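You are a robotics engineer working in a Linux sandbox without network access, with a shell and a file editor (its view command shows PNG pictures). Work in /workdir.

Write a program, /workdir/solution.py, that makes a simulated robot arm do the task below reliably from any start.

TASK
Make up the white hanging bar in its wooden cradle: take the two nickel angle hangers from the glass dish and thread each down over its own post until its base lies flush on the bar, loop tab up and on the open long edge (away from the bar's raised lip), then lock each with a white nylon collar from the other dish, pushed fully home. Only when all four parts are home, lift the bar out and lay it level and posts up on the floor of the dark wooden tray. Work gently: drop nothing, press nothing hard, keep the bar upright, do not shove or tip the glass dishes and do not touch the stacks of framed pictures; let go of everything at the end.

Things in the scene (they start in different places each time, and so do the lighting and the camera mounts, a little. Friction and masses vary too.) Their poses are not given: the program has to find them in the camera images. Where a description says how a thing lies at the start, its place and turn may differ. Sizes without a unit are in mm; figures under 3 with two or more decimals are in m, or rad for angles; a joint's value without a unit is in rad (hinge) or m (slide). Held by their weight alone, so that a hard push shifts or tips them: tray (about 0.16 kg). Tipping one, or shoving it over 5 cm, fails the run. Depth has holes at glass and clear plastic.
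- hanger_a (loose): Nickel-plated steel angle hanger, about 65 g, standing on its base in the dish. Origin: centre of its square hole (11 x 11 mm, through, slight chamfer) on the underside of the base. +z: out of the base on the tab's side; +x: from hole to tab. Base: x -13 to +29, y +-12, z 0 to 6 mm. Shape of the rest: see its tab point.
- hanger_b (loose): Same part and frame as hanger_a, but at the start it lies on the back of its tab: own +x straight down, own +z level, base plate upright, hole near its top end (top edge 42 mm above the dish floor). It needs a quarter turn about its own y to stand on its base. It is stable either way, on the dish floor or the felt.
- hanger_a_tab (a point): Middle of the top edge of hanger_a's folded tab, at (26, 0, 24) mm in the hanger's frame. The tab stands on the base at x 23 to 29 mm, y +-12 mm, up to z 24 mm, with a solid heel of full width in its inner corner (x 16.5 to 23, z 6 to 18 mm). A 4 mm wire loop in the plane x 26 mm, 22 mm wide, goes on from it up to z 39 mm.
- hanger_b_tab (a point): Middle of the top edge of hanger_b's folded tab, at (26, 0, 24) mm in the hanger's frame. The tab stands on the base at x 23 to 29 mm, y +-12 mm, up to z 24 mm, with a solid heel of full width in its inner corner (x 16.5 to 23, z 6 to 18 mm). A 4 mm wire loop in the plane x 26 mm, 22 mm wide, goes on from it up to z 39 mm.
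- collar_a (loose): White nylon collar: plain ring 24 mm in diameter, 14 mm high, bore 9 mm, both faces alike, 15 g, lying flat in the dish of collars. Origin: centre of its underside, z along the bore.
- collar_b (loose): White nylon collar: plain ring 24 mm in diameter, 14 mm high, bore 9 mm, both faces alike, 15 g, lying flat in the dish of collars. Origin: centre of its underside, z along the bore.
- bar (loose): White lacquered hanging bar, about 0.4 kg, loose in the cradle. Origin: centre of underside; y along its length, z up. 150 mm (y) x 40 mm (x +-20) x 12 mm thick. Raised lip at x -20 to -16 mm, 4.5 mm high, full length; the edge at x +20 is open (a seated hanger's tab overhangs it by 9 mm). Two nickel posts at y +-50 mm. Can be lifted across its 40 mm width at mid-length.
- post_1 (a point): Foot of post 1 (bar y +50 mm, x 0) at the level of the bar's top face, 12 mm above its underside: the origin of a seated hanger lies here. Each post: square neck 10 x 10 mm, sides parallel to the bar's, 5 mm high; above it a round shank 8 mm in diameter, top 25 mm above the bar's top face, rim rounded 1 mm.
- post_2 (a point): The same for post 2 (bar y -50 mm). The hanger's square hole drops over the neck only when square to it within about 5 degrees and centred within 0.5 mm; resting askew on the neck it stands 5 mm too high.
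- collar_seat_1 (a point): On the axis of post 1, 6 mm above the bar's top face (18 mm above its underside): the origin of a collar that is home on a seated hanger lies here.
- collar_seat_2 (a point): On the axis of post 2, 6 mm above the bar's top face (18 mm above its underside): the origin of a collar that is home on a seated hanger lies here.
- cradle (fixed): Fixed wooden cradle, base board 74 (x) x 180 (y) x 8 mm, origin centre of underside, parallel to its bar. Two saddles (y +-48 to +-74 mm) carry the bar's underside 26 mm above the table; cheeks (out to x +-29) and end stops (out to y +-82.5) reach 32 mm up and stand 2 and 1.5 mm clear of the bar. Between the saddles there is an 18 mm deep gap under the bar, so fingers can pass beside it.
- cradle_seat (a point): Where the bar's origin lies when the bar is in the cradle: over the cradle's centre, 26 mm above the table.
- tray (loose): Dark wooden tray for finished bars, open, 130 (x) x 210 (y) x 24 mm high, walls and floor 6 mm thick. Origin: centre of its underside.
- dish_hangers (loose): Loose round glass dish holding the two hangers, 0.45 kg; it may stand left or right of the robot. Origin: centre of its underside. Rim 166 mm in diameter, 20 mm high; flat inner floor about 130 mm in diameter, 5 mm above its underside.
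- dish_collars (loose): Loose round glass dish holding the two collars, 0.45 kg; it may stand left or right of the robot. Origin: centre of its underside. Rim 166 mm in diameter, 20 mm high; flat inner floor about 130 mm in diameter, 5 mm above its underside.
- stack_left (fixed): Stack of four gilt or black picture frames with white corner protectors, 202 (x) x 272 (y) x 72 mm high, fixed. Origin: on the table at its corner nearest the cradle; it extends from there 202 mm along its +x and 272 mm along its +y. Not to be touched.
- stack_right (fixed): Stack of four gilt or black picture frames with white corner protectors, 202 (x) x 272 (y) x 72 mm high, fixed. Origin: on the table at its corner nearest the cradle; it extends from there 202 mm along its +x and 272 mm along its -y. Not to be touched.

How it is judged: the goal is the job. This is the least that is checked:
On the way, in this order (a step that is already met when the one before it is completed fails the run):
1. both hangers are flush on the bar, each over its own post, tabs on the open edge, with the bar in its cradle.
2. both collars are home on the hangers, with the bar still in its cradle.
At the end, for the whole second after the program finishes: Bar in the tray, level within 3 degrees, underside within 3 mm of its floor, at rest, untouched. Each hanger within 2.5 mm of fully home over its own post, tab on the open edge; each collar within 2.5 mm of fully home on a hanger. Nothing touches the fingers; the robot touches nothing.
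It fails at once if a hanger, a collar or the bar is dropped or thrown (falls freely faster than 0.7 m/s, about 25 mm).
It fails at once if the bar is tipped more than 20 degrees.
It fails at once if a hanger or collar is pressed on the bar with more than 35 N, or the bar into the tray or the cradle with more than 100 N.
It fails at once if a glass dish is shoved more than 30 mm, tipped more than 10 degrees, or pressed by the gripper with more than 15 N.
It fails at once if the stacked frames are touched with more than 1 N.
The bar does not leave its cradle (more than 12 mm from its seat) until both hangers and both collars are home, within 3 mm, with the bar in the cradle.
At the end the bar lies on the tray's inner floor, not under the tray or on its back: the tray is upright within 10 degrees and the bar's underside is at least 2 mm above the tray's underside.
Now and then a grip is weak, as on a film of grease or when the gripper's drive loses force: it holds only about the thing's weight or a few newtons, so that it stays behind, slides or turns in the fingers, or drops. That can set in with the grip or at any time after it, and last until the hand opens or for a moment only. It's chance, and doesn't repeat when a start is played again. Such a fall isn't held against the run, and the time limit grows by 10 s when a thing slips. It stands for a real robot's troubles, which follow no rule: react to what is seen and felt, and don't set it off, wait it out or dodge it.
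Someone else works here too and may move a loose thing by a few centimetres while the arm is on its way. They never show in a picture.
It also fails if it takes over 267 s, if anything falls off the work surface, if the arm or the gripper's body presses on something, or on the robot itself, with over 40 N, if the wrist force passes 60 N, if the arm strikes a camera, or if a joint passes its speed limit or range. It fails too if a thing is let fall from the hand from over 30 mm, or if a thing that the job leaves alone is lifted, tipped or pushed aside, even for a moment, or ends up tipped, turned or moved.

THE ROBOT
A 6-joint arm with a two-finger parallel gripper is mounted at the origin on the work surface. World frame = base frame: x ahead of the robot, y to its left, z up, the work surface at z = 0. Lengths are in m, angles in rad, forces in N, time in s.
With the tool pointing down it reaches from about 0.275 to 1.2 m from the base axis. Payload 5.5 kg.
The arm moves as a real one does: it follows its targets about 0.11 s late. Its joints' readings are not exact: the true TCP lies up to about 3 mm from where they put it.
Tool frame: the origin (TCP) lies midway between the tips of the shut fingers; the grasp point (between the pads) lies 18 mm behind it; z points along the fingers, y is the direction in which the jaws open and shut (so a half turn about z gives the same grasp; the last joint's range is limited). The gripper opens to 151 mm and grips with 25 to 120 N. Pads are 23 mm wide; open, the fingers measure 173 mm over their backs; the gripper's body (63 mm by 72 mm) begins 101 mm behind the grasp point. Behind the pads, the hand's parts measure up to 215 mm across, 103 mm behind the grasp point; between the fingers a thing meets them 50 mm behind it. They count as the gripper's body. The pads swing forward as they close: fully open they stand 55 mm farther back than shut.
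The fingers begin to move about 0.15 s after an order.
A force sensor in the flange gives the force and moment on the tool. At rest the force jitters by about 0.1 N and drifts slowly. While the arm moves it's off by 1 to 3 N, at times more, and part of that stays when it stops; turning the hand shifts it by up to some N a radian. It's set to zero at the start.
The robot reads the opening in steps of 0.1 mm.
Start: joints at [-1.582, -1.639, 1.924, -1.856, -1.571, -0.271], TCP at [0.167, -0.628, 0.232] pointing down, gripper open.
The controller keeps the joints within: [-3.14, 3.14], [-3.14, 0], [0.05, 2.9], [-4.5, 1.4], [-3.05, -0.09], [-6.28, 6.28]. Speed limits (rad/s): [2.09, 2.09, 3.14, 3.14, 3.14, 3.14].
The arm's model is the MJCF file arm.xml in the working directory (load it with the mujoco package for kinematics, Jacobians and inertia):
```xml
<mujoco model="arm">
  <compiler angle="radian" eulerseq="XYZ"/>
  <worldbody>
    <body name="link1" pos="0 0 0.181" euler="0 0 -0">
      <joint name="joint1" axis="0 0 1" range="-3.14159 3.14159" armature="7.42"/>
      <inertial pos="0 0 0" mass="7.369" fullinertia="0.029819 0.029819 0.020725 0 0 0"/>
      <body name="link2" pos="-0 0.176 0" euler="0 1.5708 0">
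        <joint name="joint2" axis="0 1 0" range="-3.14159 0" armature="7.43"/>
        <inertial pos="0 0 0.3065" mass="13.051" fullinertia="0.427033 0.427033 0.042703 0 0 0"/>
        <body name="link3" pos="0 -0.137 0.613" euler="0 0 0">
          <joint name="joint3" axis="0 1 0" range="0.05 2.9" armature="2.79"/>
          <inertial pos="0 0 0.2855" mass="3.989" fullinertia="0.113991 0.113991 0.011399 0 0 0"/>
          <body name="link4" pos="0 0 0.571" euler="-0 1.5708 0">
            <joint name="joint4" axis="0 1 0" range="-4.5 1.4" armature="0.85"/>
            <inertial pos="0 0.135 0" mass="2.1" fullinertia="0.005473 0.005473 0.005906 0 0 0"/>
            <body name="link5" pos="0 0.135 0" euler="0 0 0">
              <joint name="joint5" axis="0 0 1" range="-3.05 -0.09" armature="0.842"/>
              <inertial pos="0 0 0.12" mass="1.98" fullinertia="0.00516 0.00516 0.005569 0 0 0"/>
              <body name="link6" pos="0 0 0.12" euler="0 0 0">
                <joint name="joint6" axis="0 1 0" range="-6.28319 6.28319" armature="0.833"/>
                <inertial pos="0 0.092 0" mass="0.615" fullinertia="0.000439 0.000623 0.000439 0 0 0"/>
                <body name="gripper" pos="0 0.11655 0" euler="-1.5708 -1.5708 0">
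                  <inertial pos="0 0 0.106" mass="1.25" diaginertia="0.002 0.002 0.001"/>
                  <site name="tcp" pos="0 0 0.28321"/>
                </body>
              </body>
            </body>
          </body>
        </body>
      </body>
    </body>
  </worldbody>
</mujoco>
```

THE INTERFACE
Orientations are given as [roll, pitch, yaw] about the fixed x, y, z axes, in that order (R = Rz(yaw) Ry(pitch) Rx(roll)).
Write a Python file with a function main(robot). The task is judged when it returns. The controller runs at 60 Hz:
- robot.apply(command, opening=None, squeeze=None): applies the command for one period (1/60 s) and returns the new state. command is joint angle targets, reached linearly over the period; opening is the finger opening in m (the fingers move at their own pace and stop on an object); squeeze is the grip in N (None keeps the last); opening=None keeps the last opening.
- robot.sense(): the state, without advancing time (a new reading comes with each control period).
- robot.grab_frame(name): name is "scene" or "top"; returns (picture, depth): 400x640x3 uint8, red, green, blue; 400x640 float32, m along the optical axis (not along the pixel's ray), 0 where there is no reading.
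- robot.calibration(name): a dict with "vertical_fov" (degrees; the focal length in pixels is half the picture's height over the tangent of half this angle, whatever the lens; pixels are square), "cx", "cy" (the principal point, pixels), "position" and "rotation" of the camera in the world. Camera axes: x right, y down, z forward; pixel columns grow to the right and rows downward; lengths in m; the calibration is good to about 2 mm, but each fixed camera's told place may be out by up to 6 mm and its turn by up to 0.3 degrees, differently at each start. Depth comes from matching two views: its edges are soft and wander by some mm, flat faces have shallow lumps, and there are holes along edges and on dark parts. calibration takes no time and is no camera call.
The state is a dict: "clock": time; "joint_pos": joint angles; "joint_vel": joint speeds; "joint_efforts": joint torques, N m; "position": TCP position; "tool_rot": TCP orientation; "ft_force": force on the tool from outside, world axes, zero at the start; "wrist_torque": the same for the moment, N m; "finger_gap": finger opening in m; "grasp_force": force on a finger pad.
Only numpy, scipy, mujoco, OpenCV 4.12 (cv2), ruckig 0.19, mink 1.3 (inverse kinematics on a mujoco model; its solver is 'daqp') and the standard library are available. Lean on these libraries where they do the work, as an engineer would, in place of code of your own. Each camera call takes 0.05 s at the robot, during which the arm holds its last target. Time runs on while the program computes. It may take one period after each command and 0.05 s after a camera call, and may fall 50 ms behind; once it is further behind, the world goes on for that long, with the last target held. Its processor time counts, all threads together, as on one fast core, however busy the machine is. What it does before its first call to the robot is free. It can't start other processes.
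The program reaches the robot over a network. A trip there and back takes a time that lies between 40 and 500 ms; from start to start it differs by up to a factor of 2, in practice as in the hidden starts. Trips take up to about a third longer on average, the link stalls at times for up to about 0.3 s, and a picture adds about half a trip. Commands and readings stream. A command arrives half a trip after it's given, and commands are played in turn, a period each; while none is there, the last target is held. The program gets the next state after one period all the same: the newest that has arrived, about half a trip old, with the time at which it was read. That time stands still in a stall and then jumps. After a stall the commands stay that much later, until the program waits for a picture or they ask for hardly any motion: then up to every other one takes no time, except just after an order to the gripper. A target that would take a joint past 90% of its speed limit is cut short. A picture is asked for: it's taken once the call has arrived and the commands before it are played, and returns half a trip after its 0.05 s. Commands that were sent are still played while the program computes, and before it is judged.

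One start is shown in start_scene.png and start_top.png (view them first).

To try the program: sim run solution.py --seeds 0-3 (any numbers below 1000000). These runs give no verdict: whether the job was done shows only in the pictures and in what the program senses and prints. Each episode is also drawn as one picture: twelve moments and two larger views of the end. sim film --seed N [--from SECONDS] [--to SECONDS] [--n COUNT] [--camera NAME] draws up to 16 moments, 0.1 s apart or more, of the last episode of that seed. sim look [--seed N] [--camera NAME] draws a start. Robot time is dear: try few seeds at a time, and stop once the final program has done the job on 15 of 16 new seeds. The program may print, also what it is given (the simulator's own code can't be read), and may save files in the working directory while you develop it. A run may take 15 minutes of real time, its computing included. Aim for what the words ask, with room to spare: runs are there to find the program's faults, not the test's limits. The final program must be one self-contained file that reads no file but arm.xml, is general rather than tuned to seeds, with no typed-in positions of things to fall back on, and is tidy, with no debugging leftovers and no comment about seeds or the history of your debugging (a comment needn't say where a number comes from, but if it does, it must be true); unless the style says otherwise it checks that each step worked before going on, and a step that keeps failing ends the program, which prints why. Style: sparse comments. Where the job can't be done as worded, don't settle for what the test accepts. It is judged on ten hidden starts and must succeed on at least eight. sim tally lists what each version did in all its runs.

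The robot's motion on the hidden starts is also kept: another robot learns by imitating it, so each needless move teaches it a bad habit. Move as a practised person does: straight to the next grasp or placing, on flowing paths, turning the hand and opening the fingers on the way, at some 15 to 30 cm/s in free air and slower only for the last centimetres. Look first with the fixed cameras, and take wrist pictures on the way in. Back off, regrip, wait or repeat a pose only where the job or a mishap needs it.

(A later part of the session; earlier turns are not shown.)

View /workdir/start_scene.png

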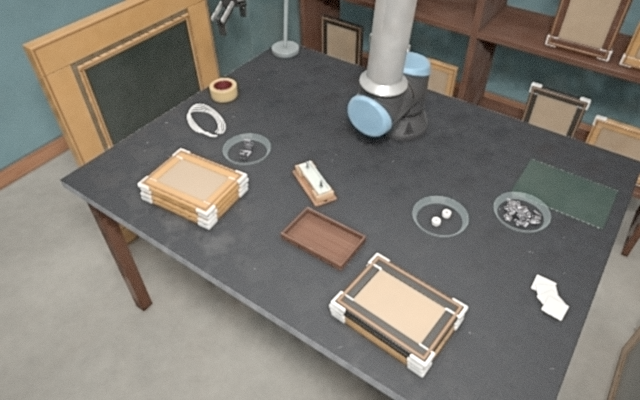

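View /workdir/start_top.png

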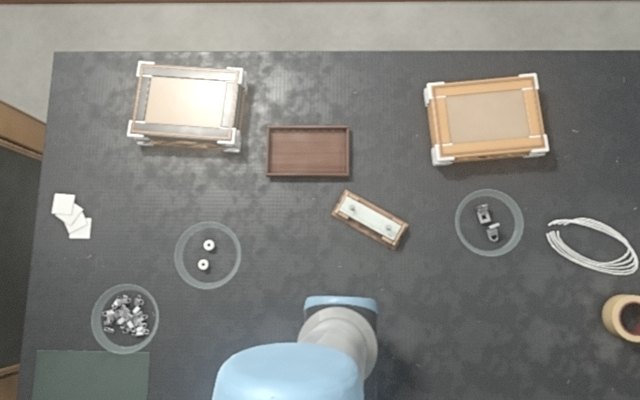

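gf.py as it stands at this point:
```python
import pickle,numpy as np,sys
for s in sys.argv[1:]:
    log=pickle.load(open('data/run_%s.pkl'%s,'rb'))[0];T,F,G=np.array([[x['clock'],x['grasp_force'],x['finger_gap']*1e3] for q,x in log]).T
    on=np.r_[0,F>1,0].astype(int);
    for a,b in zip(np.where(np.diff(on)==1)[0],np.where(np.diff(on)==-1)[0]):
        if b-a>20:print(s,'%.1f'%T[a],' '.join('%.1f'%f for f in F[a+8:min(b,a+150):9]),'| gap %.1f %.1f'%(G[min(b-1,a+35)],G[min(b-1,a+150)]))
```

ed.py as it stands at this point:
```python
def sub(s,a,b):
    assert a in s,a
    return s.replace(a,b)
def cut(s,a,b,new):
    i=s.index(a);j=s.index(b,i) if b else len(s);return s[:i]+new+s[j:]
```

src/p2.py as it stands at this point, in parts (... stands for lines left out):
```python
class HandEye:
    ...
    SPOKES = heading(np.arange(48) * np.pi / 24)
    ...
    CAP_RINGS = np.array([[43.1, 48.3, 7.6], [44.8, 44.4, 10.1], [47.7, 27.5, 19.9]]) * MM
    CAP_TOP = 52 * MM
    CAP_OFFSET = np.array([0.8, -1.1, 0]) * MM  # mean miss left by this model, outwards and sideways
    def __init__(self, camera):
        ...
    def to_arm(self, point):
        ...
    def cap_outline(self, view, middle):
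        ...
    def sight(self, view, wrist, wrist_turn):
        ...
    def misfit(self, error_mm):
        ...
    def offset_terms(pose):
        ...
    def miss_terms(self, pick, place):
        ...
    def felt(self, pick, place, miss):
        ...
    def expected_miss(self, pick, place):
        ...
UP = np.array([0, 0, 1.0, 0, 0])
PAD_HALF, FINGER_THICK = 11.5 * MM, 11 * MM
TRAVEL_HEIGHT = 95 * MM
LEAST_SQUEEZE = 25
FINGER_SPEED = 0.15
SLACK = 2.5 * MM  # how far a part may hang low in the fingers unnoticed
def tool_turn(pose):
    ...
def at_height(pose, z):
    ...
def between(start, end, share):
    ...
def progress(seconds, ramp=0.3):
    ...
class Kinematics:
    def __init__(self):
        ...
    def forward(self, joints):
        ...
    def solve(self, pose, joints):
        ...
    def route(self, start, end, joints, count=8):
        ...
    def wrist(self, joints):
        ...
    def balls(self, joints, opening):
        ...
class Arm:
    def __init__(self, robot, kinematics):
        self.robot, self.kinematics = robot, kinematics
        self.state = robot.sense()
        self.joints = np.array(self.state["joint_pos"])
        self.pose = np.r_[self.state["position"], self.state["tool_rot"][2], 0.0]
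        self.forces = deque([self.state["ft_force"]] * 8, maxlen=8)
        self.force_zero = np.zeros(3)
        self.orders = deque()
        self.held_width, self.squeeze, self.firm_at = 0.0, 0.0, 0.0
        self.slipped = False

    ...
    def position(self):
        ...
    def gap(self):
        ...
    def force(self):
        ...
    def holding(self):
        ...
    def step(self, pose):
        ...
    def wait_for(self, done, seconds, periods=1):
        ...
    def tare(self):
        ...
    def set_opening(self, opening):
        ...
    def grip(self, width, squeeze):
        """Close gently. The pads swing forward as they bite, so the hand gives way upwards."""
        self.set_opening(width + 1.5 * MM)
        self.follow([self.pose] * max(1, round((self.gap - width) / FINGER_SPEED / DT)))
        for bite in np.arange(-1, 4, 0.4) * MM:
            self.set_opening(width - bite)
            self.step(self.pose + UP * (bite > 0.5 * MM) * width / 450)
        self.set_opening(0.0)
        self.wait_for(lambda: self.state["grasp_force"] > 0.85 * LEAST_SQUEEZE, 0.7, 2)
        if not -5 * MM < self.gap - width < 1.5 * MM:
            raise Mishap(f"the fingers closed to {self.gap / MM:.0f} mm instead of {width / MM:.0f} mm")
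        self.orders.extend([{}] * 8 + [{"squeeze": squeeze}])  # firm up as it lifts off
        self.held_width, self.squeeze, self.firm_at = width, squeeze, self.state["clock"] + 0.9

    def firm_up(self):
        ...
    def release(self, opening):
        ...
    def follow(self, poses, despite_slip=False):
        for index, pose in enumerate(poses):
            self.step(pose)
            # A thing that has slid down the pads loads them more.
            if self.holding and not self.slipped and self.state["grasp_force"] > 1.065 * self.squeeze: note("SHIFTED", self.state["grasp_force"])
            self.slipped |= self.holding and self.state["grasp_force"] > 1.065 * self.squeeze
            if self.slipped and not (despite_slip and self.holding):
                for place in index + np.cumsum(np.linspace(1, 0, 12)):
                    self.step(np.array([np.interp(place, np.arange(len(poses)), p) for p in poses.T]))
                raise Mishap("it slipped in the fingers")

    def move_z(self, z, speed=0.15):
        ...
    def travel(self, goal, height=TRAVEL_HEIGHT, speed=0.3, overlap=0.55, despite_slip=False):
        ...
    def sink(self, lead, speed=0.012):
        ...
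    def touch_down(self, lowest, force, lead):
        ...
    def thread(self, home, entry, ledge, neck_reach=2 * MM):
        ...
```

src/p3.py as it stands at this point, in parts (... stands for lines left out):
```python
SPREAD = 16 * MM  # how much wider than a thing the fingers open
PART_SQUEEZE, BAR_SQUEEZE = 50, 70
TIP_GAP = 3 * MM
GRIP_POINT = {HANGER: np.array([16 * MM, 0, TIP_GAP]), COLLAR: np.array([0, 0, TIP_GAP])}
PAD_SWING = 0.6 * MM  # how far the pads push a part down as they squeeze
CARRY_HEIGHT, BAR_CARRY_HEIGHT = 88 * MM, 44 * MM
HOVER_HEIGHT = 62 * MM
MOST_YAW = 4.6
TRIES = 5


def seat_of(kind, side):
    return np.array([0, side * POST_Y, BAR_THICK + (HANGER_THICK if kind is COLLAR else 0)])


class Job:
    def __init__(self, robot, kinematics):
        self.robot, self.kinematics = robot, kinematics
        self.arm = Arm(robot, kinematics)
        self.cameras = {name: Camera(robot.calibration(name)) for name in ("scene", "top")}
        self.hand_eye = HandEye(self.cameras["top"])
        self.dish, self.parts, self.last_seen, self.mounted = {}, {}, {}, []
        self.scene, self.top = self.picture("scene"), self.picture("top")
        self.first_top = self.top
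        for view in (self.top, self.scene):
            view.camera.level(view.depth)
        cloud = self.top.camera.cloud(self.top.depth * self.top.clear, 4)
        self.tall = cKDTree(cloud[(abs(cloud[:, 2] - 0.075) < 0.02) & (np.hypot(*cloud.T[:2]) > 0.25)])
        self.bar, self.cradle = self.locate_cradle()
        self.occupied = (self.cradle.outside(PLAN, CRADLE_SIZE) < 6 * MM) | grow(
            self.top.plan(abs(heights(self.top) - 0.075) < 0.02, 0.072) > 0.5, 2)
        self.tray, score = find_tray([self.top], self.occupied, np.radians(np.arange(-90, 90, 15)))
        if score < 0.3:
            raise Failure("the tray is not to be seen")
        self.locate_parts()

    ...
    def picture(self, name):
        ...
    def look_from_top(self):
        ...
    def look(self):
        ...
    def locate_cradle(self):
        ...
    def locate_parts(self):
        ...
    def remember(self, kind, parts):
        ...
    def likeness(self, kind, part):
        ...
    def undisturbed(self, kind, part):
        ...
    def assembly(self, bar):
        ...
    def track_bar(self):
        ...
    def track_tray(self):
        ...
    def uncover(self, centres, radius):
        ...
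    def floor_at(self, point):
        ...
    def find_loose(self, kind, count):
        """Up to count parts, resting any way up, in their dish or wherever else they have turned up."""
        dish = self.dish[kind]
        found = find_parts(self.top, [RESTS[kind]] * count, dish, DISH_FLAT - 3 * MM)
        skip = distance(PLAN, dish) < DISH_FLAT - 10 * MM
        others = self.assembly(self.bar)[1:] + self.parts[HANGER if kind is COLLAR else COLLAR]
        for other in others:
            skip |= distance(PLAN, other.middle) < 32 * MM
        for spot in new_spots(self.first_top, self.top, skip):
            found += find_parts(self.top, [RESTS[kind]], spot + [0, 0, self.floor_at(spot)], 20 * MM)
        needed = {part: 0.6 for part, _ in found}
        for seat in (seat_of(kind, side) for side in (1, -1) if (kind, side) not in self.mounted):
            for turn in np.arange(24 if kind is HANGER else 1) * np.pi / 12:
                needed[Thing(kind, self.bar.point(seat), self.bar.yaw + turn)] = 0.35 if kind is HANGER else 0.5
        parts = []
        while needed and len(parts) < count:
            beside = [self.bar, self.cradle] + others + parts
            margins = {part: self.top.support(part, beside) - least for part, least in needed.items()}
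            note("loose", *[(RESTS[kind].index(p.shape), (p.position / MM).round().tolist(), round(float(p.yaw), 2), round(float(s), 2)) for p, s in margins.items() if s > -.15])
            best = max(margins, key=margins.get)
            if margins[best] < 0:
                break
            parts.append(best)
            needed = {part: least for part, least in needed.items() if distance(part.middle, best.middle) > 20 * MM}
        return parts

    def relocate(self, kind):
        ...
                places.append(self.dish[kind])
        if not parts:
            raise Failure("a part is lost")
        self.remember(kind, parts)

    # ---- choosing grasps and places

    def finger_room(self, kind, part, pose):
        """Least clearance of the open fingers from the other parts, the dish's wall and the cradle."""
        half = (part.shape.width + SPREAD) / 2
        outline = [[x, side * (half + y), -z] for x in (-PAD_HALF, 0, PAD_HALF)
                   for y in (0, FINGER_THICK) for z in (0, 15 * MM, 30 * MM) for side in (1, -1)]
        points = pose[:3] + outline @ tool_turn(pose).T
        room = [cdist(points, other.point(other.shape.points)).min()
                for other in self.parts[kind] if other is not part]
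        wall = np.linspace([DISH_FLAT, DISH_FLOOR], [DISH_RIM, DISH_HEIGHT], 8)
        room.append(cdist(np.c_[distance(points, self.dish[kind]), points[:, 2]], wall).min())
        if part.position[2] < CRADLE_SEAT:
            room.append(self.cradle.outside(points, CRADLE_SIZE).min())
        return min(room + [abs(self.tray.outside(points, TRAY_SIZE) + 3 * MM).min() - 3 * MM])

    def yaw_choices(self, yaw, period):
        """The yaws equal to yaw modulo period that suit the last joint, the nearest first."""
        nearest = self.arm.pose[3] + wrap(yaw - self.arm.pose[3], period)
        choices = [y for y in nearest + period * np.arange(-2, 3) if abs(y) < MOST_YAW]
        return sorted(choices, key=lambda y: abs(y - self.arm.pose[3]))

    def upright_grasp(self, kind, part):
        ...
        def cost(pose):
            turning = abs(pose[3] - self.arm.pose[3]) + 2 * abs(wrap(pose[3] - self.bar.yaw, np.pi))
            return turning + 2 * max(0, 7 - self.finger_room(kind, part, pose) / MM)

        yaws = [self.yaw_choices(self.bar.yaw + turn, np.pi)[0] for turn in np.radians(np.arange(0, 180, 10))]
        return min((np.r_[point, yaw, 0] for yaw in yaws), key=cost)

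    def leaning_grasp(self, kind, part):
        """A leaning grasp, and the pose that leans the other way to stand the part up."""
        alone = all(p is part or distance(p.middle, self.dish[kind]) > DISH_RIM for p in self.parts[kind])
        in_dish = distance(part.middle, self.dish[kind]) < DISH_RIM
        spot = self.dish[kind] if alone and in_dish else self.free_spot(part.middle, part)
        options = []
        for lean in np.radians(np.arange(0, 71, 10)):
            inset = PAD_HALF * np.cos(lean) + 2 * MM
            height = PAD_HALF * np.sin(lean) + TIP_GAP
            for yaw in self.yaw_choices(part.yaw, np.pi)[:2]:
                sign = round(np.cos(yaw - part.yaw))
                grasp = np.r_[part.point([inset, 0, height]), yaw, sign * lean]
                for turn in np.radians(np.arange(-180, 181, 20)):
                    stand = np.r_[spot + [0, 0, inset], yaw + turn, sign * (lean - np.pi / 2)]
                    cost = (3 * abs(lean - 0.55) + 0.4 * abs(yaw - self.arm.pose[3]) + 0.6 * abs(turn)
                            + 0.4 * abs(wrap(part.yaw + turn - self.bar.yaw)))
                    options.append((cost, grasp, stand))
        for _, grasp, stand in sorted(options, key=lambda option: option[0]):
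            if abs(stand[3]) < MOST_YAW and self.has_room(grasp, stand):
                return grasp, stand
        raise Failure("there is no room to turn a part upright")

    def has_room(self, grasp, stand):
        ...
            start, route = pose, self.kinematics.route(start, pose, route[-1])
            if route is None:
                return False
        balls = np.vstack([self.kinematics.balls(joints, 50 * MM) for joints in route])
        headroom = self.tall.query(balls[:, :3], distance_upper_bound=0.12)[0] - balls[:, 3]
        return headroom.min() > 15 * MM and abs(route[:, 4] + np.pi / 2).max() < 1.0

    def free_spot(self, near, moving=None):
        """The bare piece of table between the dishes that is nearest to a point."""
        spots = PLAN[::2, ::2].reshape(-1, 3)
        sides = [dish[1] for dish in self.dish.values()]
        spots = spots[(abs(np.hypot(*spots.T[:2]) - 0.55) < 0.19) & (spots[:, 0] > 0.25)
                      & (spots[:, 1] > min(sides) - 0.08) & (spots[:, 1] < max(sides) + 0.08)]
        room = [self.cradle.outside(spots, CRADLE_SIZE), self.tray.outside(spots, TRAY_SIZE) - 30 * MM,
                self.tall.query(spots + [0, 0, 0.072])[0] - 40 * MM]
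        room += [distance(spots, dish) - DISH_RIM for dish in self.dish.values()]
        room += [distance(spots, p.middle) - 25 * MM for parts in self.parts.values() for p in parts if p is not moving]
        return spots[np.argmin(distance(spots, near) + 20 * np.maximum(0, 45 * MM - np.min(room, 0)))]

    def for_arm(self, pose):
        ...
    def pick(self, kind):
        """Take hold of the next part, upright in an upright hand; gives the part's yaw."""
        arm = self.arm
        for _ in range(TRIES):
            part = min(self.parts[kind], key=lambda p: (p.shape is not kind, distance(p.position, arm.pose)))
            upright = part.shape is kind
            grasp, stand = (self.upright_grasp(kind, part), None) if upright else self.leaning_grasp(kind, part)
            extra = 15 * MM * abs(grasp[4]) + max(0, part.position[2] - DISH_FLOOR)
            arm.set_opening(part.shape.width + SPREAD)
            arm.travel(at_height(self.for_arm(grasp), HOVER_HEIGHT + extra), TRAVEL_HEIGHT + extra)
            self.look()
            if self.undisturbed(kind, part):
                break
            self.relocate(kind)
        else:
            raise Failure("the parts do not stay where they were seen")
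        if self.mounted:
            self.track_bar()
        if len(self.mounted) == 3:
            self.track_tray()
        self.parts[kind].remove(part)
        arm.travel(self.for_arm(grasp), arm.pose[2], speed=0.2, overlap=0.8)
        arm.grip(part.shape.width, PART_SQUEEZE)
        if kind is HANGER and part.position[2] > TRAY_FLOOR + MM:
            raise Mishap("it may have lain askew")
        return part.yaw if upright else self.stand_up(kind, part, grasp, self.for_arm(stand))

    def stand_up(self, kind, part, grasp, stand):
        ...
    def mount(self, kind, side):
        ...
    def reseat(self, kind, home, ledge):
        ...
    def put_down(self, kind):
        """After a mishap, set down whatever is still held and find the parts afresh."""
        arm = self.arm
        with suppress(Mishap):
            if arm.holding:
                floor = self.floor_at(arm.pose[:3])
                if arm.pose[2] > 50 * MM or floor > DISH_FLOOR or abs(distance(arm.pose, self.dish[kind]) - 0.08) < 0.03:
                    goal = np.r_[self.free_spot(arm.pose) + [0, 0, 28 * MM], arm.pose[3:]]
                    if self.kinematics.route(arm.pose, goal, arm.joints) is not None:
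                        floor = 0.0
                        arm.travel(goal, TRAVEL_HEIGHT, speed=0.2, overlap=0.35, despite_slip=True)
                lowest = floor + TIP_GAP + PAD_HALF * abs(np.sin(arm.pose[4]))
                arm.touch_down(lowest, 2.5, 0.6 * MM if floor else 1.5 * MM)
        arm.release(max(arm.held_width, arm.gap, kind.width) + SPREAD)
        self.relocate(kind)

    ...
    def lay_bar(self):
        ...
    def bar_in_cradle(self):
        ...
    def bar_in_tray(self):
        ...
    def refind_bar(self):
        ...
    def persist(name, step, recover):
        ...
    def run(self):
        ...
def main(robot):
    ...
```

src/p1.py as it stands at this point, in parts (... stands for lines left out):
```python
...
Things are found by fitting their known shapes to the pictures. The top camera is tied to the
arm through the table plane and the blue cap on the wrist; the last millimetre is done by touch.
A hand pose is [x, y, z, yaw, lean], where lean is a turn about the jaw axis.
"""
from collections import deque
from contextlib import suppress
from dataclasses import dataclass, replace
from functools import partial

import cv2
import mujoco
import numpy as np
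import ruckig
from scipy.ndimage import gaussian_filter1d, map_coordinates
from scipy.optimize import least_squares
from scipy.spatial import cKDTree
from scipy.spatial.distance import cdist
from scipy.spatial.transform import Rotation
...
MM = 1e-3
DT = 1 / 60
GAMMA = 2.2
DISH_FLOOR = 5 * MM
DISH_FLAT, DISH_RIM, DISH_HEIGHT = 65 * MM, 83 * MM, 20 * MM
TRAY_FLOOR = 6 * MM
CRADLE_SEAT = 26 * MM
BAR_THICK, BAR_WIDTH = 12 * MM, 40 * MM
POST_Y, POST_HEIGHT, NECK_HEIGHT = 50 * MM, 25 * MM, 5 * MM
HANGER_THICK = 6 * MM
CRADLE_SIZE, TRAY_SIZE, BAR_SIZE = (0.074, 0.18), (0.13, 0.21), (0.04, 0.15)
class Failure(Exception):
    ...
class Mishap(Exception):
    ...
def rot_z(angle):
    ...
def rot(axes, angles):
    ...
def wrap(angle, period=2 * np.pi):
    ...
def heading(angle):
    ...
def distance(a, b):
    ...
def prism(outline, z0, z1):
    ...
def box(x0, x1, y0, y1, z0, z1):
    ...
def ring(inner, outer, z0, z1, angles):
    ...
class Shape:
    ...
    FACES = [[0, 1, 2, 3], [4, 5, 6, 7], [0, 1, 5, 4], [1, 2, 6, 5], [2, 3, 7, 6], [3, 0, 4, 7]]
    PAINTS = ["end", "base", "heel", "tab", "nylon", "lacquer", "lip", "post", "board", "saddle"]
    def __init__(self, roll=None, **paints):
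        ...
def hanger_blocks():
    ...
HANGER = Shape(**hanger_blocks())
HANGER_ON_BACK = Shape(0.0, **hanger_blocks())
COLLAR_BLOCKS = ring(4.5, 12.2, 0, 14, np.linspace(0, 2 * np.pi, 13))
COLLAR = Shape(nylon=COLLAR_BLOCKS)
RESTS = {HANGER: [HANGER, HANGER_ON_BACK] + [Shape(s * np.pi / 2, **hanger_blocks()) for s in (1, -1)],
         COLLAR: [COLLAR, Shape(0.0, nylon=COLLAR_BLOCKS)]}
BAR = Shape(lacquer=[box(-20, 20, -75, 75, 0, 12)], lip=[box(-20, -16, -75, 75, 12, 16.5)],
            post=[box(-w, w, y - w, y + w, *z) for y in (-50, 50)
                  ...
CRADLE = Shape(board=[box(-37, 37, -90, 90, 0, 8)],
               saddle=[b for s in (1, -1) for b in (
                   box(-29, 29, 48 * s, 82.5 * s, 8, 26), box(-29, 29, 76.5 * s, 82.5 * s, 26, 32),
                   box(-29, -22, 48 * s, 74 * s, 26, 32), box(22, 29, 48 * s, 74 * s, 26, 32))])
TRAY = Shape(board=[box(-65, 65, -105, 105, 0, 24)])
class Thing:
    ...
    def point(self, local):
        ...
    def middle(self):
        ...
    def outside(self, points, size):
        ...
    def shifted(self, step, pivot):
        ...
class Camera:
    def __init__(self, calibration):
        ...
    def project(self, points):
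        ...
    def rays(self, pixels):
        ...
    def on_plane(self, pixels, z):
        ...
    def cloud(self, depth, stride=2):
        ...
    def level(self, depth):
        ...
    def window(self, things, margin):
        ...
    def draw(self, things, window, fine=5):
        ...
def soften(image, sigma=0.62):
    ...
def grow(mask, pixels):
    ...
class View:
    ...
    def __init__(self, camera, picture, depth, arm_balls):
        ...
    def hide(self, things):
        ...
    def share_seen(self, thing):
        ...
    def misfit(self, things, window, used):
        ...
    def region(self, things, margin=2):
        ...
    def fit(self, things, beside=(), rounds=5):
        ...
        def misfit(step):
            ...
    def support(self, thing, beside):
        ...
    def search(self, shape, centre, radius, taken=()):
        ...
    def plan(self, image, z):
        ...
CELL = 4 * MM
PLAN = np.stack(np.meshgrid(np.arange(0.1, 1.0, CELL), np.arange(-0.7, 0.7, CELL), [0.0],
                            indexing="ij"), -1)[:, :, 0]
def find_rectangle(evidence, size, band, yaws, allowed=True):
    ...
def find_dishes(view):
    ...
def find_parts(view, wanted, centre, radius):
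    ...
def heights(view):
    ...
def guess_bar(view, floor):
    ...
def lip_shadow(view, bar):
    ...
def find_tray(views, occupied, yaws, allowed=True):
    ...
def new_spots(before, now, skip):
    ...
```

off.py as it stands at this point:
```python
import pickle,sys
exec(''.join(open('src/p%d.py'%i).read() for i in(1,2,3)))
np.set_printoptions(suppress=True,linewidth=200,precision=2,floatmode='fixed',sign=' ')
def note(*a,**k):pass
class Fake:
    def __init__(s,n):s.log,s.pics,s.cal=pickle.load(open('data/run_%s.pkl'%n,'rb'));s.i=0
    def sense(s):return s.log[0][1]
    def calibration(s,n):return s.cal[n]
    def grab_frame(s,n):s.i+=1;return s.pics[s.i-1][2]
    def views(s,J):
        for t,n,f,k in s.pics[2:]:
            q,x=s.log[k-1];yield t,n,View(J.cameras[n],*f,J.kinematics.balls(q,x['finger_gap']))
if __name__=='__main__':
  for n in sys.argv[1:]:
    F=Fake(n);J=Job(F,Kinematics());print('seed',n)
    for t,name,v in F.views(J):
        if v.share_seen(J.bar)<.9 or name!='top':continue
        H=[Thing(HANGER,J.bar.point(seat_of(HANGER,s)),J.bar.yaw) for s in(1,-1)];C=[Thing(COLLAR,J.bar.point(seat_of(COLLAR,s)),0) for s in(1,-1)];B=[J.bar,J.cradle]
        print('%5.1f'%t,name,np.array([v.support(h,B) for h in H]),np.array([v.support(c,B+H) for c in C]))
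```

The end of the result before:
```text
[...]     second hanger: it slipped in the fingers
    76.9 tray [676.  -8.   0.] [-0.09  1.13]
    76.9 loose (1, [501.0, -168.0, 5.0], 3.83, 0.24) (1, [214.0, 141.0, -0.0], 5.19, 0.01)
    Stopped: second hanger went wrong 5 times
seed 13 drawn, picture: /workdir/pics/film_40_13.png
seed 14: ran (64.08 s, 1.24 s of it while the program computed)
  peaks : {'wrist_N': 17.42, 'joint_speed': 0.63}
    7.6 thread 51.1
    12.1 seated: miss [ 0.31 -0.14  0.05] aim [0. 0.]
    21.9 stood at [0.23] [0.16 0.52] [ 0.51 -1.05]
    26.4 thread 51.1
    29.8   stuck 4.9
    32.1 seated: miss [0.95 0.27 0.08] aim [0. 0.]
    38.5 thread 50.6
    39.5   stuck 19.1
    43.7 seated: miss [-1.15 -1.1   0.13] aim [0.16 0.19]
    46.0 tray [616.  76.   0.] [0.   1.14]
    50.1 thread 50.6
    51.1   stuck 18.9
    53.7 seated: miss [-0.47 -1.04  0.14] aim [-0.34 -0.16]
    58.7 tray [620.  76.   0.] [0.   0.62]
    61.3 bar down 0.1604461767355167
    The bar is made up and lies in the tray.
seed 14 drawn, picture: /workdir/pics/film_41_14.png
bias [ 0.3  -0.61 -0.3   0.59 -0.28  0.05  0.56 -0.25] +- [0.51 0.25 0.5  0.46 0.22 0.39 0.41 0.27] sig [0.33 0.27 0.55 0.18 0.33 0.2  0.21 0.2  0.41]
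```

```bash
cd /workdir; python gf.py 7 10 | head -14; cat > t3.py <<'E'
from off import *
L,pics=pickle.load(open('data/e1.pkl','rb'));J=Job(Fake(0),Kinematics());c=J.cameras['scene'];O=[]
for k in (0,4,5):
    d=pics[k];p=d['p'].copy();p[:2]-=[-.0035,0];im=d['scene'][0][0]
    u=c.project(p[:3]+[0,0,.06]).astype(int)-[30,40];im=cv2.resize(np.clip(im[u[1]:u[1]+80,u[0]:u[0]+60]*1.5,0,255).astype(np.uint8),None,fx=10,fy=10,interpolation=cv2.INTER_CUBIC)
    for y in (1,-1):
      for x,z in[(x,0) for x in(-11.5,11.5)]+[(x,z) for x in(-30,30) for z in(40,60,80,100,120)]:
        q=(c.project(p[:3]+tool_turn(p)@[x*MM,y*(d['s']['finger_gap']/2+.008),-z*MM])-u+.5)*10;cv2.circle(im,q.astype(int).tolist(),3,(255,0,0) if y>0 else (0,255,0),-1)
    O.append(im)
cv2.imwrite('a.png',np.hstack(O)[...,::-1])
class F2:
    def __init__(s,i):s.d=pickle.load(open('data/s%02d.pkl'%i,'rb'))
    def sense(s):return S0
    def calibration(s,n):return s.d[n+'_cal']
    def grab_frame(s,n):return s.d[n][0]
S0=Fake(0).sense()
J=Job(F2(12),Kinematics());J.parts[HANGER].pop(0);print(J.parts[HANGER],J.dish[HANGER],J.leaning_grasp(HANGER,J.parts[HANGER][0]))
E
python t3.py; sim film --seed 12 --from 15.5 --to 18.2 --n 4
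```

View /workdir/a.png

View /workdir/pics/film_39_12.png

```text
7 5.4 25.1 25.0 50.5 50.5 50.5 50.5 50.5 50.6 50.6 50.6 50.6 50.6 50.6 50.6 50.6 50.6 | gap 20.9 20.9
7 15.3 25.0 22.1 9.3 9.3 9.3 9.3 9.3 9.3 9.3 9.3 9.6 9.6 9.6 9.6 9.6 9.6 | gap 23.3 23.3
7 27.7 25.1 25.1 52.0 52.0 52.0 52.0 52.0 52.0 52.0 52.0 52.0 52.1 52.1 52.1 52.1 52.1 | gap 19.6 19.6
7 34.4 25.0 24.9 51.3 51.3 51.4 19.8 18.2 18.2 18.2 18.2 18.2 18.2 18.2 18.2 18.2 18.2 | gap 20.9 22.9
7 47.7 25.1 25.0 55.2 55.2 55.2 55.2 55.2 55.2 55.2 55.2 55.2 55.2 55.2 55.2 55.2 55.2 | gap 20.5 20.5
7 59.0 25.0 25.0 25.0 25.0 21.9 21.8 21.8 21.8 21.8 21.8 21.8 21.8 21.8 21.8 21.8 21.8 | gap 22.4 22.7
7 71.5 25.0 51.6 51.7 51.7 51.7 51.7 51.7 51.7 51.7 51.7 51.7 51.7 51.7 51.7 51.7 51.7 | gap 20.9 20.9
7 81.7 25.0 24.9 50.6 50.6 50.6 50.6 50.6 50.6 50.6 50.6 50.6 50.6 50.6 50.6 50.6 50.6 | gap 19.2 19.2
7 91.3 24.9 24.9 50.6 50.6 50.6 50.6 50.6 50.6 50.6 50.6 50.6 50.6 50.6 50.6 50.6 50.6 | gap 19.2 19.2
7 98.9 25.9 73.3 73.3 72.6 72.6 72.7 72.7 72.6 72.7 72.7 72.7 72.7 72.7 72.6 72.6 72.6 | gap 36.4 36.4
10 7.0 24.9 24.9 51.1 51.1 51.1 51.1 51.1 51.1 51.1 51.1 51.1 51.1 51.1 51.1 51.1 51.1 | gap 20.9 20.9
10 19.6 25.1 25.1 53.1 53.1 53.1 53.1 53.1 53.1 53.1 53.1 53.1 53.1 53.1 53.1 53.1 53.1 | gap 19.0 19.0
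10 34.5 25.1 25.1 53.1 53.1 53.1 53.1 53.1 53.1 53.1 53.1 53.1 53.1 53.1 53.1 53.1 53.1 | gap 19.2 19.2
10 41.2 24.8 3.6 2.5 1.7 2.5 2.6 2.7 2.9 3.0 2.6 2.5 2.5 2.5 2.5 2.5 2.5 | gap 23.8 23.8
[Thing(shape=<off.Shape object at 0x7fb7a6964f50>, position=array([ 0.44, -0.22,  0.01]), yaw=np.float64(2.7797946956765816))] [ 0.45 -0.21  0.01] (array([ 0.43, -0.21,  0.01, -0.36, -0.17]), array([ 0.45, -0.21,  0.02, -1.41,  1.40]))
picture: /workdir/pics/part_1_12.png
```

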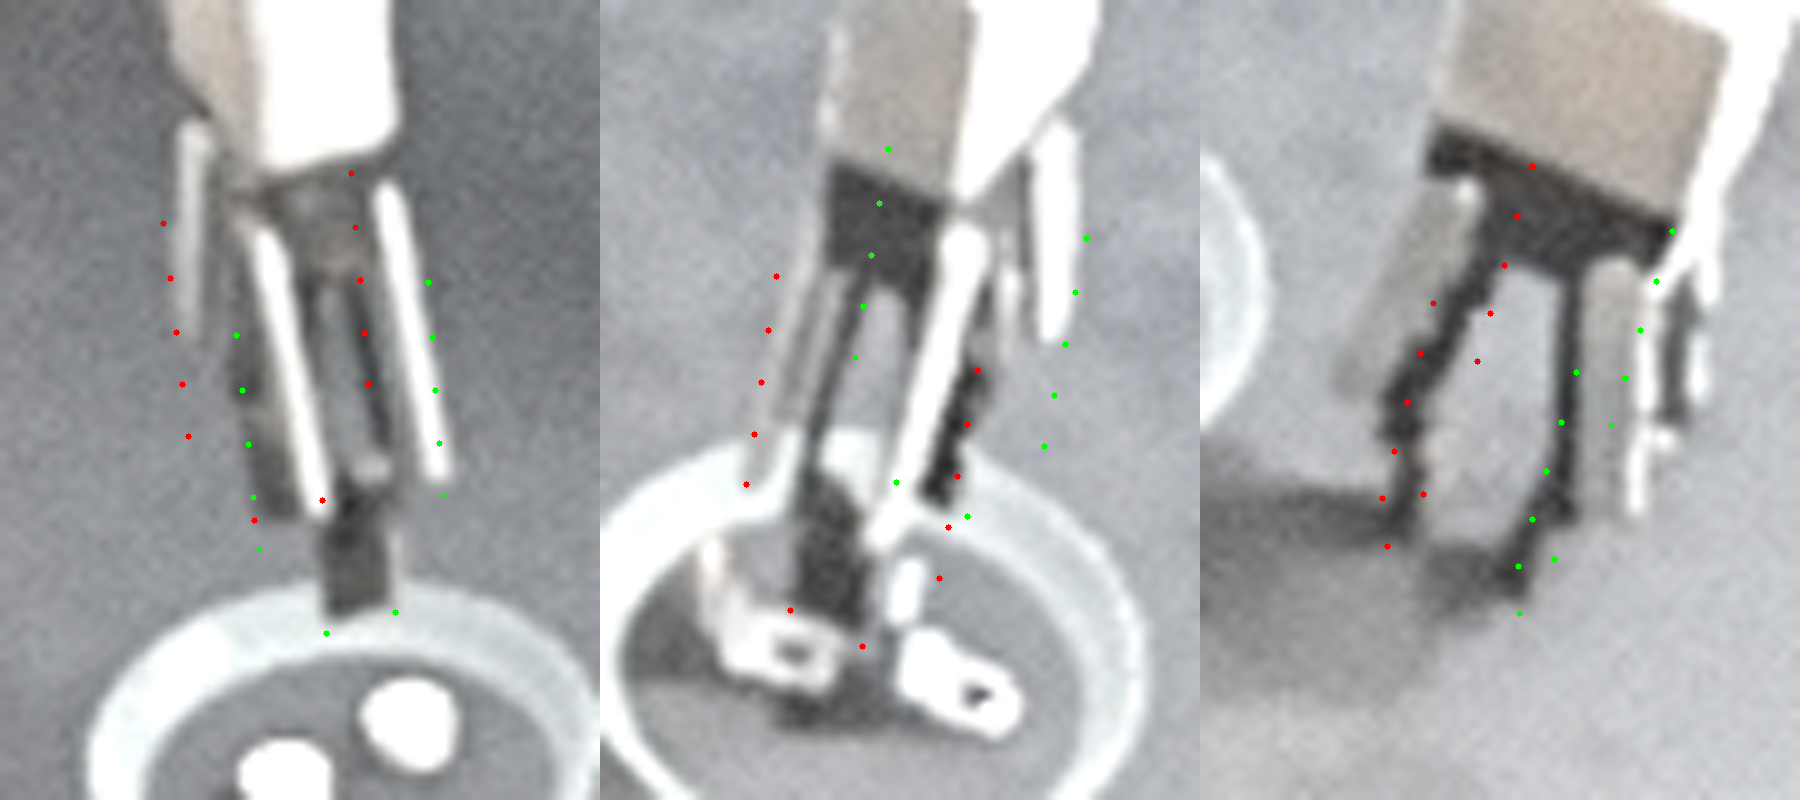

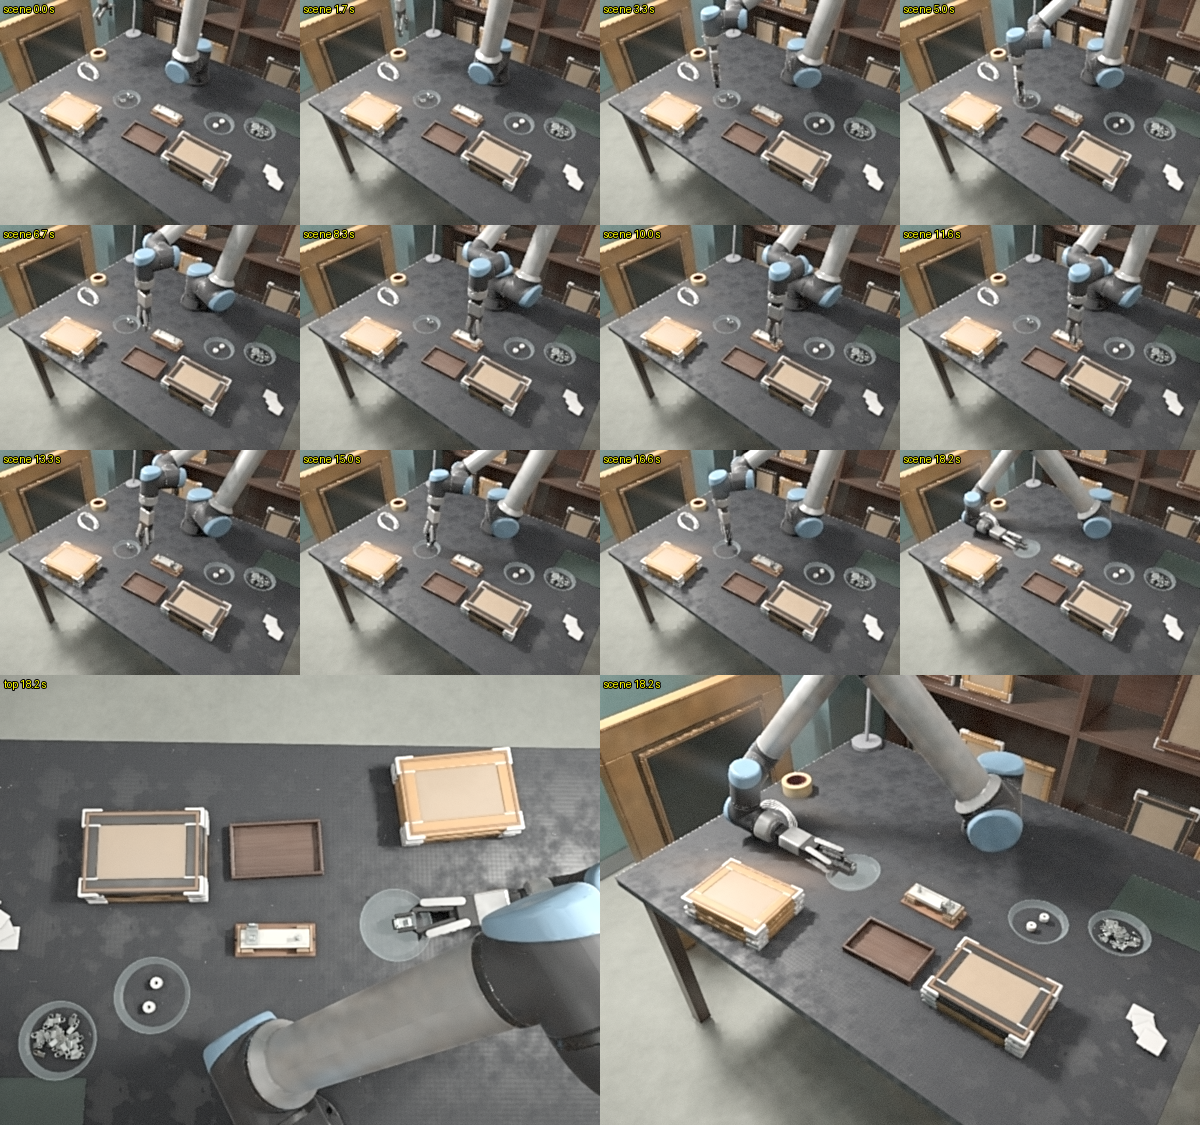

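```bash
cd /workdir; python - <<'E'
from ed import *
s=open('src/p2.py').read()
s=s.replace("1.065 * self.squeeze","self.most_load * self.squeeze")
s=sub(s,"        self.slipped = False\n","        self.slipped, self.most_load = False, 1.0\n")
s=sub(s,'self.state["clock"] + 0.9\n','self.state["clock"] + 1.0\n        self.most_load = 1.07 if abs(self.pose[4]) < 0.01 else 1.1\n')
open('src/p2.py','w').write(s)
s=open('src/p3.py').read()
s=s.replace("TRIES = 5","TRIES = 7")
s=sub(s,"{part: 0.6 for","{part: 0.7 for")
s=sub(s,"skip = distance(PLAN, dish) < DISH_FLAT - 10 * MM","skip = grow(self.stacks, 6) | (distance(PLAN, dish) < DISH_FLAT - 10 * MM)")
s=cut(s,"        self.occupied =","        self.tray, score",'''        self.stacks = grow(self.top.plan(abs(heights(self.top) - 0.075) < 0.02, 0.072) > 0.5, 2)
        self.occupied = self.stacks | (self.cradle.outside(PLAN, CRADLE_SIZE) < 6 * MM)
''')
s=sub(s,"{}, {}, {}, []\n","{}, {}, {}, []\n        self.refuges = []  # hand poses at which the held part would rest on a free place\n")
s=cut(s,"    def finger_room","    def yaw_choices",'''    def room(self, part, pose, outline):
        """Least clearance of a piece of the hand, opened for part, from the low things on the table."""
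        half = (part.shape.width + SPREAD) / 2
        local = [[x, side * (half + y), -z] for x, y, z in product(*outline) for side in (1, -1)]
        points = pose[:3] + local @ tool_turn(pose).T
        z = points[:, 2]
        wall = np.linspace([DISH_FLAT, DISH_FLOOR], [DISH_RIM, DISH_HEIGHT], 8)
        room = [cdist(np.c_[distance(points, dish), z], wall) for dish in self.dish.values()]
        room += [cdist(points, other.point(other.shape.points)) for other in self.loose() if other is not part]
        room.append(np.maximum(abs(self.tray.outside(points, TRAY_SIZE) + 3 * MM) - 3 * MM, z - 24 * MM))
        if part.position[2] < CRADLE_SEAT:
            room.append(np.maximum(self.cradle.outside(points, CRADLE_SIZE), z - 78 * MM))
        return min(r.min() for r in room)

    def loose(self):
        return self.parts[HANGER] + self.parts[COLLAR]

''')
s=sub(s,"self.finger_room(kind, part, pose)","self.room(part, pose, PADS)")
s=sub(s,"for parts in self.parts.values() for p in parts if","for p in self.loose() if")
s=sub(s,"MOST_YAW = 4.6\n",'''# Grids over a finger's pad and its links: sideways, outwards from the pad's face, back from the tip.
PADS = (-PAD_HALF, 0, PAD_HALF), (0, FINGER_THICK), (0, 15 * MM, 30 * MM)
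LINKS = (-26 * MM, 26 * MM), (0, 15 * MM, 30 * MM), np.arange(42, 170, 6) * MM
MOST_YAW = 4.6
''')
s=cut(s,"    def leaning_grasp","    def free_spot",'''    def turning_spot(self, kind, part):
        in_dish = [p for p in self.loose() if distance(p.middle, self.dish[kind]) < DISH_RIM]
        return self.dish[kind] if in_dish == [part] else self.free_spot(part.middle, part)

    def leaning_grasp(self, part, lying, spot):
        """A leaning grasp of part where it is lying, and the opposite lean that stands it up at spot."""
        options = []
        for lean, yaw in product(np.radians([20, 25, 30, 40, 50, 60]), self.yaw_choices(lying.yaw, np.pi)[:2]):
            inset = PAD_HALF * np.cos(lean) + 2 * MM
            sign = round(np.cos(yaw - lying.yaw))
            grasp = np.r_[lying.point([inset, 0, PAD_HALF * np.sin(lean) + TIP_GAP]), yaw, sign * lean]
            joints = self.clear_route(part, at_height(self.arm.pose, TRAVEL_HEIGHT), grasp, self.arm.joints, 1)
            if joints is None:
                continue
            for turn in np.radians(np.arange(-180, 181, 20)):
                origin = spot + rot_z(lying.yaw + turn) @ [20 * MM * (lean < 0.5), 0, inset]
                stand = np.r_[origin, yaw + turn, sign * (lean - np.pi / 2)]
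                cost = (3 * abs(lean - 0.55) + (lean < 0.4) + 0.4 * abs(yaw - self.arm.pose[3])
                        + 0.6 * abs(turn) + 0.4 * abs(wrap(lying.yaw + turn - self.bar.yaw)))
                options.append((cost, grasp, stand, joints))
        for _, grasp, stand, joints in sorted(options, key=lambda option: option[0]):
            if self.clear_route(part, grasp, stand, joints, 8) is not None:
                return grasp, stand
        return None

    def clear_route(self, part, start, end, joints, checked):
        """Joint angles at end, if arm and hand have room there and on the last steps before it."""
        wrist = end[:3] - 0.4 * tool_turn(end)[:, 2]
        if abs(end[3]) > MOST_YAW or np.hypot(*wrist[:2]) < 0.32 or self.room(part, end, LINKS) < 6 * MM:
            return None
        route = self.kinematics.route(start, end, joints)
        if route is None or abs(route[:, 4] + np.pi / 2).max() > 1.1:
            return None
        balls = np.vstack([self.kinematics.balls(step, 50 * MM) for step in route[-checked:]])
        headroom = self.tall.query(balls[:, :3], distance_upper_bound=0.12)[0] - balls[:, 3]
        return route[-1] if headroom.min() > 15 * MM else None

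    def plan_moves(self, kind, part):
        """Pairs of grasp and set-down poses that bring a part upright."""
        if part.shape is kind:
            return []
        spot = self.turning_spot(kind, part)
        direct = self.leaning_grasp(part, part, spot)
        if direct:
            return [direct]
        # No room to lean its way: swivel it first.
        hold = np.array([10 * MM, 0, TIP_GAP])
        for turn in sorted(np.radians(np.arange(-180, 181, 30)), key=abs):
            swivelled = Thing(part.shape, spot - rot_z(part.yaw + turn) @ (hold * [1, 1, 0]), part.yaw + turn)
            second = self.leaning_grasp(part, swivelled, spot)
            if second and abs(second[0][3] - turn) < MOST_YAW:
                yaw = second[0][3]
                return [(np.r_[part.point(hold), yaw - turn, 0], np.r_[swivelled.point(hold), yaw, 0]), second]
        raise Failure("there is no room to turn a part upright")

''')
s=cut(s,"            upright = part.shape is kind","            extra =",'''            moves = self.plan_moves(kind, part)
            grasp = moves[0][0] if moves else self.upright_grasp(kind, part)
''')
s=cut(s,"        arm.grip(part.shape.width","    def mount",'''        for take, leave in moves:
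            if take is not grasp:
                arm.travel(self.for_arm(take), take[2], overlap=0.9)
            part = self.turn_over(part, take, leave)
        if moves:
            part = self.stood_up(kind, part)
        self.refuges = [arm.pose] if part.position[2] < TRAY_FLOOR else []
        arm.grip(kind.width, PART_SQUEEZE)
        if kind is HANGER and not self.refuges:
            raise Mishap("it may have lain askew")
        return part.yaw

''')
s=cut(s,"        for take, leave in moves:","        self.refuges = [arm.pose]",'''        if moves:
            part = self.stand_up(kind, part, moves)
''')
s=sub(s,"    def mount",'''    def stand_up(self, kind, part, moves):
        """Turn the part upright and bring the open hand upright around it; gives its new pose."""
        arm = self.arm
        origin, axes = part.point(part.shape.origin), rot_z(part.yaw) @ part.shape.turn
        for index, (take, leave) in enumerate(moves):
            turn = tool_turn(leave) @ tool_turn(take).T
            origin, axes = leave[:3] + turn @ (origin - take[:3]), turn @ axes
            self.refuges = take, leave = self.for_arm(take), self.for_arm(leave)
            if index:
                arm.travel(take, take[2], overlap=0.9)
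            arm.grip(part.shape.width, PART_SQUEEZE)
            height = leave[2] + 20 * MM if distance(take, leave) < DISH_FLAT else TRAVEL_HEIGHT
            arm.travel(leave + UP * (5 if leave[4] else 2) * MM, height)
            if not arm.touch_down(leave[2] - 4 * MM, 2.0, 0.5 * MM) or arm.slipped:
                raise Mishap("it turned in the fingers")
            note("stood at", np.array([(arm.pose[2] - leave[2]) / MM]), take[3:], leave[3:])
            arm.release(part.shape.width + SPREAD)
        part = Thing(kind, origin, np.arctan2(axes[1, 0], axes[0, 0]))
        grasp = self.for_arm(np.r_[part.point(GRIP_POINT[kind]), self.yaw_choices(part.yaw, np.pi)[0], 0])
        if abs(grasp[3] - arm.pose[3]) < 0.1:
            arm.travel(grasp, arm.pose[2] + 1 * MM, overlap=0.9)
        else:
            arm.travel(grasp, HOVER_HEIGHT + 10 * MM, overlap=0.2)
        return part

    def mount''')
s=cut(s,"            if arm.holding:\n                floor","        arm.release(max(",'''            if arm.holding:
                places = list(self.refuges)
                if abs(arm.pose[4]) < 0.01:
                    places.append(np.r_[self.free_spot(arm.pose) + [0, 0, TIP_GAP], arm.pose[3:]])
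                place = min(places, key=lambda p: distance(p, arm.pose) + 0.1 * abs(p - arm.pose)[3:].sum())
                above = place + UP * (20 if kind is HANGER else 13) * MM
                if distance(place, arm.pose) > 15 * MM or abs(place[4] - arm.pose[4]) > 0.1 or arm.pose[2] > above[2]:
                    height = CARRY_HEIGHT + 12 * MM if distance(place, arm.pose) > 30 * MM else above[2]
                    arm.travel(above, height, speed=0.2, overlap=0.35, despite_slip=True)
                on_glass = self.floor_at(place[:3]) == DISH_FLOOR
                arm.touch_down(place[2] + 0.5 * MM, 2.5, (0.6 if on_glass else 1.5) * MM)
''')
open('src/p3.py','w').write(s)
s=open('src/p1.py').read()
s=sub(s,"from functools import partial\n","from functools import partial\nfrom itertools import product\n")
open('src/p1.py','w').write(s)
s=open('off.py').read()
s=sub(s,"if __name__","""class F2:
    def __init__(s,i):s.d=pickle.load(open('data/s%02d.pkl'%i,'rb'))
    def sense(s):return pickle.load(open('data/s00.pkl','rb'))['s']
    def calibration(s,n):return s.d[n+'_cal']
    def grab_frame(s,n):return s.d[n][0]
if __name__""")
open('off.py','w').write(s)
E
cat > t4.py <<'E'
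from off import *
import time
for i in range(16):
    J=Job(F2(i),Kinematics());B=J.parts[HANGER][1];p=np.r_[J.bar.position+[0,0,.015],J.bar.yaw,0];J.arm.joints=J.kinematics.route(J.arm.pose,p,J.arm.joints)[-1];J.arm.pose=p;o=[];T=0
    for a in np.arange(10)*np.pi/5:
        b=B.shifted([0,0,a],J.dish[HANGER]);J.parts[HANGER]=[b];t=time.process_time()
        try:m=J.plan_moves(HANGER,b);o.append('%s%2d/%4d'%('S' if len(m)>1 else ' ',round(abs(np.degrees(m[-1][0][4]))),round(np.degrees(m[-1][1][3]-m[-1][0][3]))))
        except Failure:o.append('FAIL')
        T=max(T,time.process_time()-t)
    print('%2d'%i,*o,'%.2f'%T,sep=' |')
E
OMP_NUM_THREADS=1 OPENBLAS_NUM_THREADS=1 python t4.py
```

```text
 0 | 25/   0 | 25/   0 |S25/ -40 |S25/   0 | 25/   0 | 25/   0 | 40/   0 | 40/ -40 | 40/  40 | 40/   0 |0.08
 1 | 25/   0 | 25/   0 |S25/   0 |S25/   0 | 25/   0 | 25/   0 | 40/   0 | 40/ -40 | 25/  60 | 25/  20 |0.06
 2 | 40/   0 | 40/   0 |S40/   0 |S25/   0 |S25/   0 | 25/   0 | 40/   0 | 25/ -40 | 25/ -80 | 40/  20 |0.06
 3 | 40/ -20 | 40/  80 | 40/  40 | 40/   0 | 25/   0 | 25/   0 |S25/   0 |S25/  20 | 25/  20 | 25/   0 |0.03
 4 | 40/   0 | 25/ -20 |S25/  60 |S25/  60 | 25/   0 | 25/   0 | 25/ -20 | 25/ -60 | 40/ -60 | 40/  20 |0.06
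 5 | 25/   0 | 40/   0 | 40/ -40 | 40/  60 | 25/  20 | 25/   0 | 25/   0 |S25/   0 |S25/   0 |S25/   0 |0.05
 6 |S25/   0 | 25/  40 | 25/   0 | 25/  20 | 25/   0 | 25/ -40 | 25/  20 | 25/   0 | 25/   0 | 25/   0 |0.03
 7 |S25/   0 | 25/   0 | 25/ -40 | 40/ 120 | 40/  60 | 40/  20 | 25/   0 | 25/   0 | 25/   0 |S25/   0 |0.03
 8 | 25/ -80 | 40/ -80 | 25/   0 | 25/   0 | 25/   0 |S25/ -20 |S25/   0 | 25/   0 | 25/   0 | 25/   0 |0.06
 9 | 25/   0 | 25/   0 | 25/   0 | 25/ -40 | 25/  20 | 25/   0 | 25/  20 | 25/   0 | 25/  60 | 25/  20 |0.02
10 | 25/   0 |S25/   0 |S25/   0 | 25/   0 | 25/   0 | 25/   0 | 40/ -40 | 25/-100 | 25/  80 | 25/  40 |0.04
11 | 25/   0 | 25/   0 | 25/  60 | 25/  20 | 25/   0 | 40/   0 | 25/   0 | 25/ -40 | 25/  20 | 25/   0 |0.02
12 |S25/   0 | 25/   0 | 25/   0 | 40/   0 | 40/ -40 | 25/  60 | 25/  20 | 25/   0 | 25/   0 |S25/   0 |0.06
13 | 25/ -20 | 25/ -40 | 25/ -80 | 25/  80 | 25/  40 | 25/   0 | 25/   0 | 25/ -20 |S25/ -40 | 25/   0 |0.06
14 | 25/  20 | 25/   0 | 25/   0 |S25/   0 |S25/   0 | 25/   0 | 25/   0 | 40/   0 | 40/ 100 | 25/  60 |0.05
15 | 25/   0 | 25/   0 |S25/   0 |S25/   0 | 25/   0 | 25/   0 | 40/   0 | 40/ -40 | 40/ -80 | 25/  20 |0.04
```

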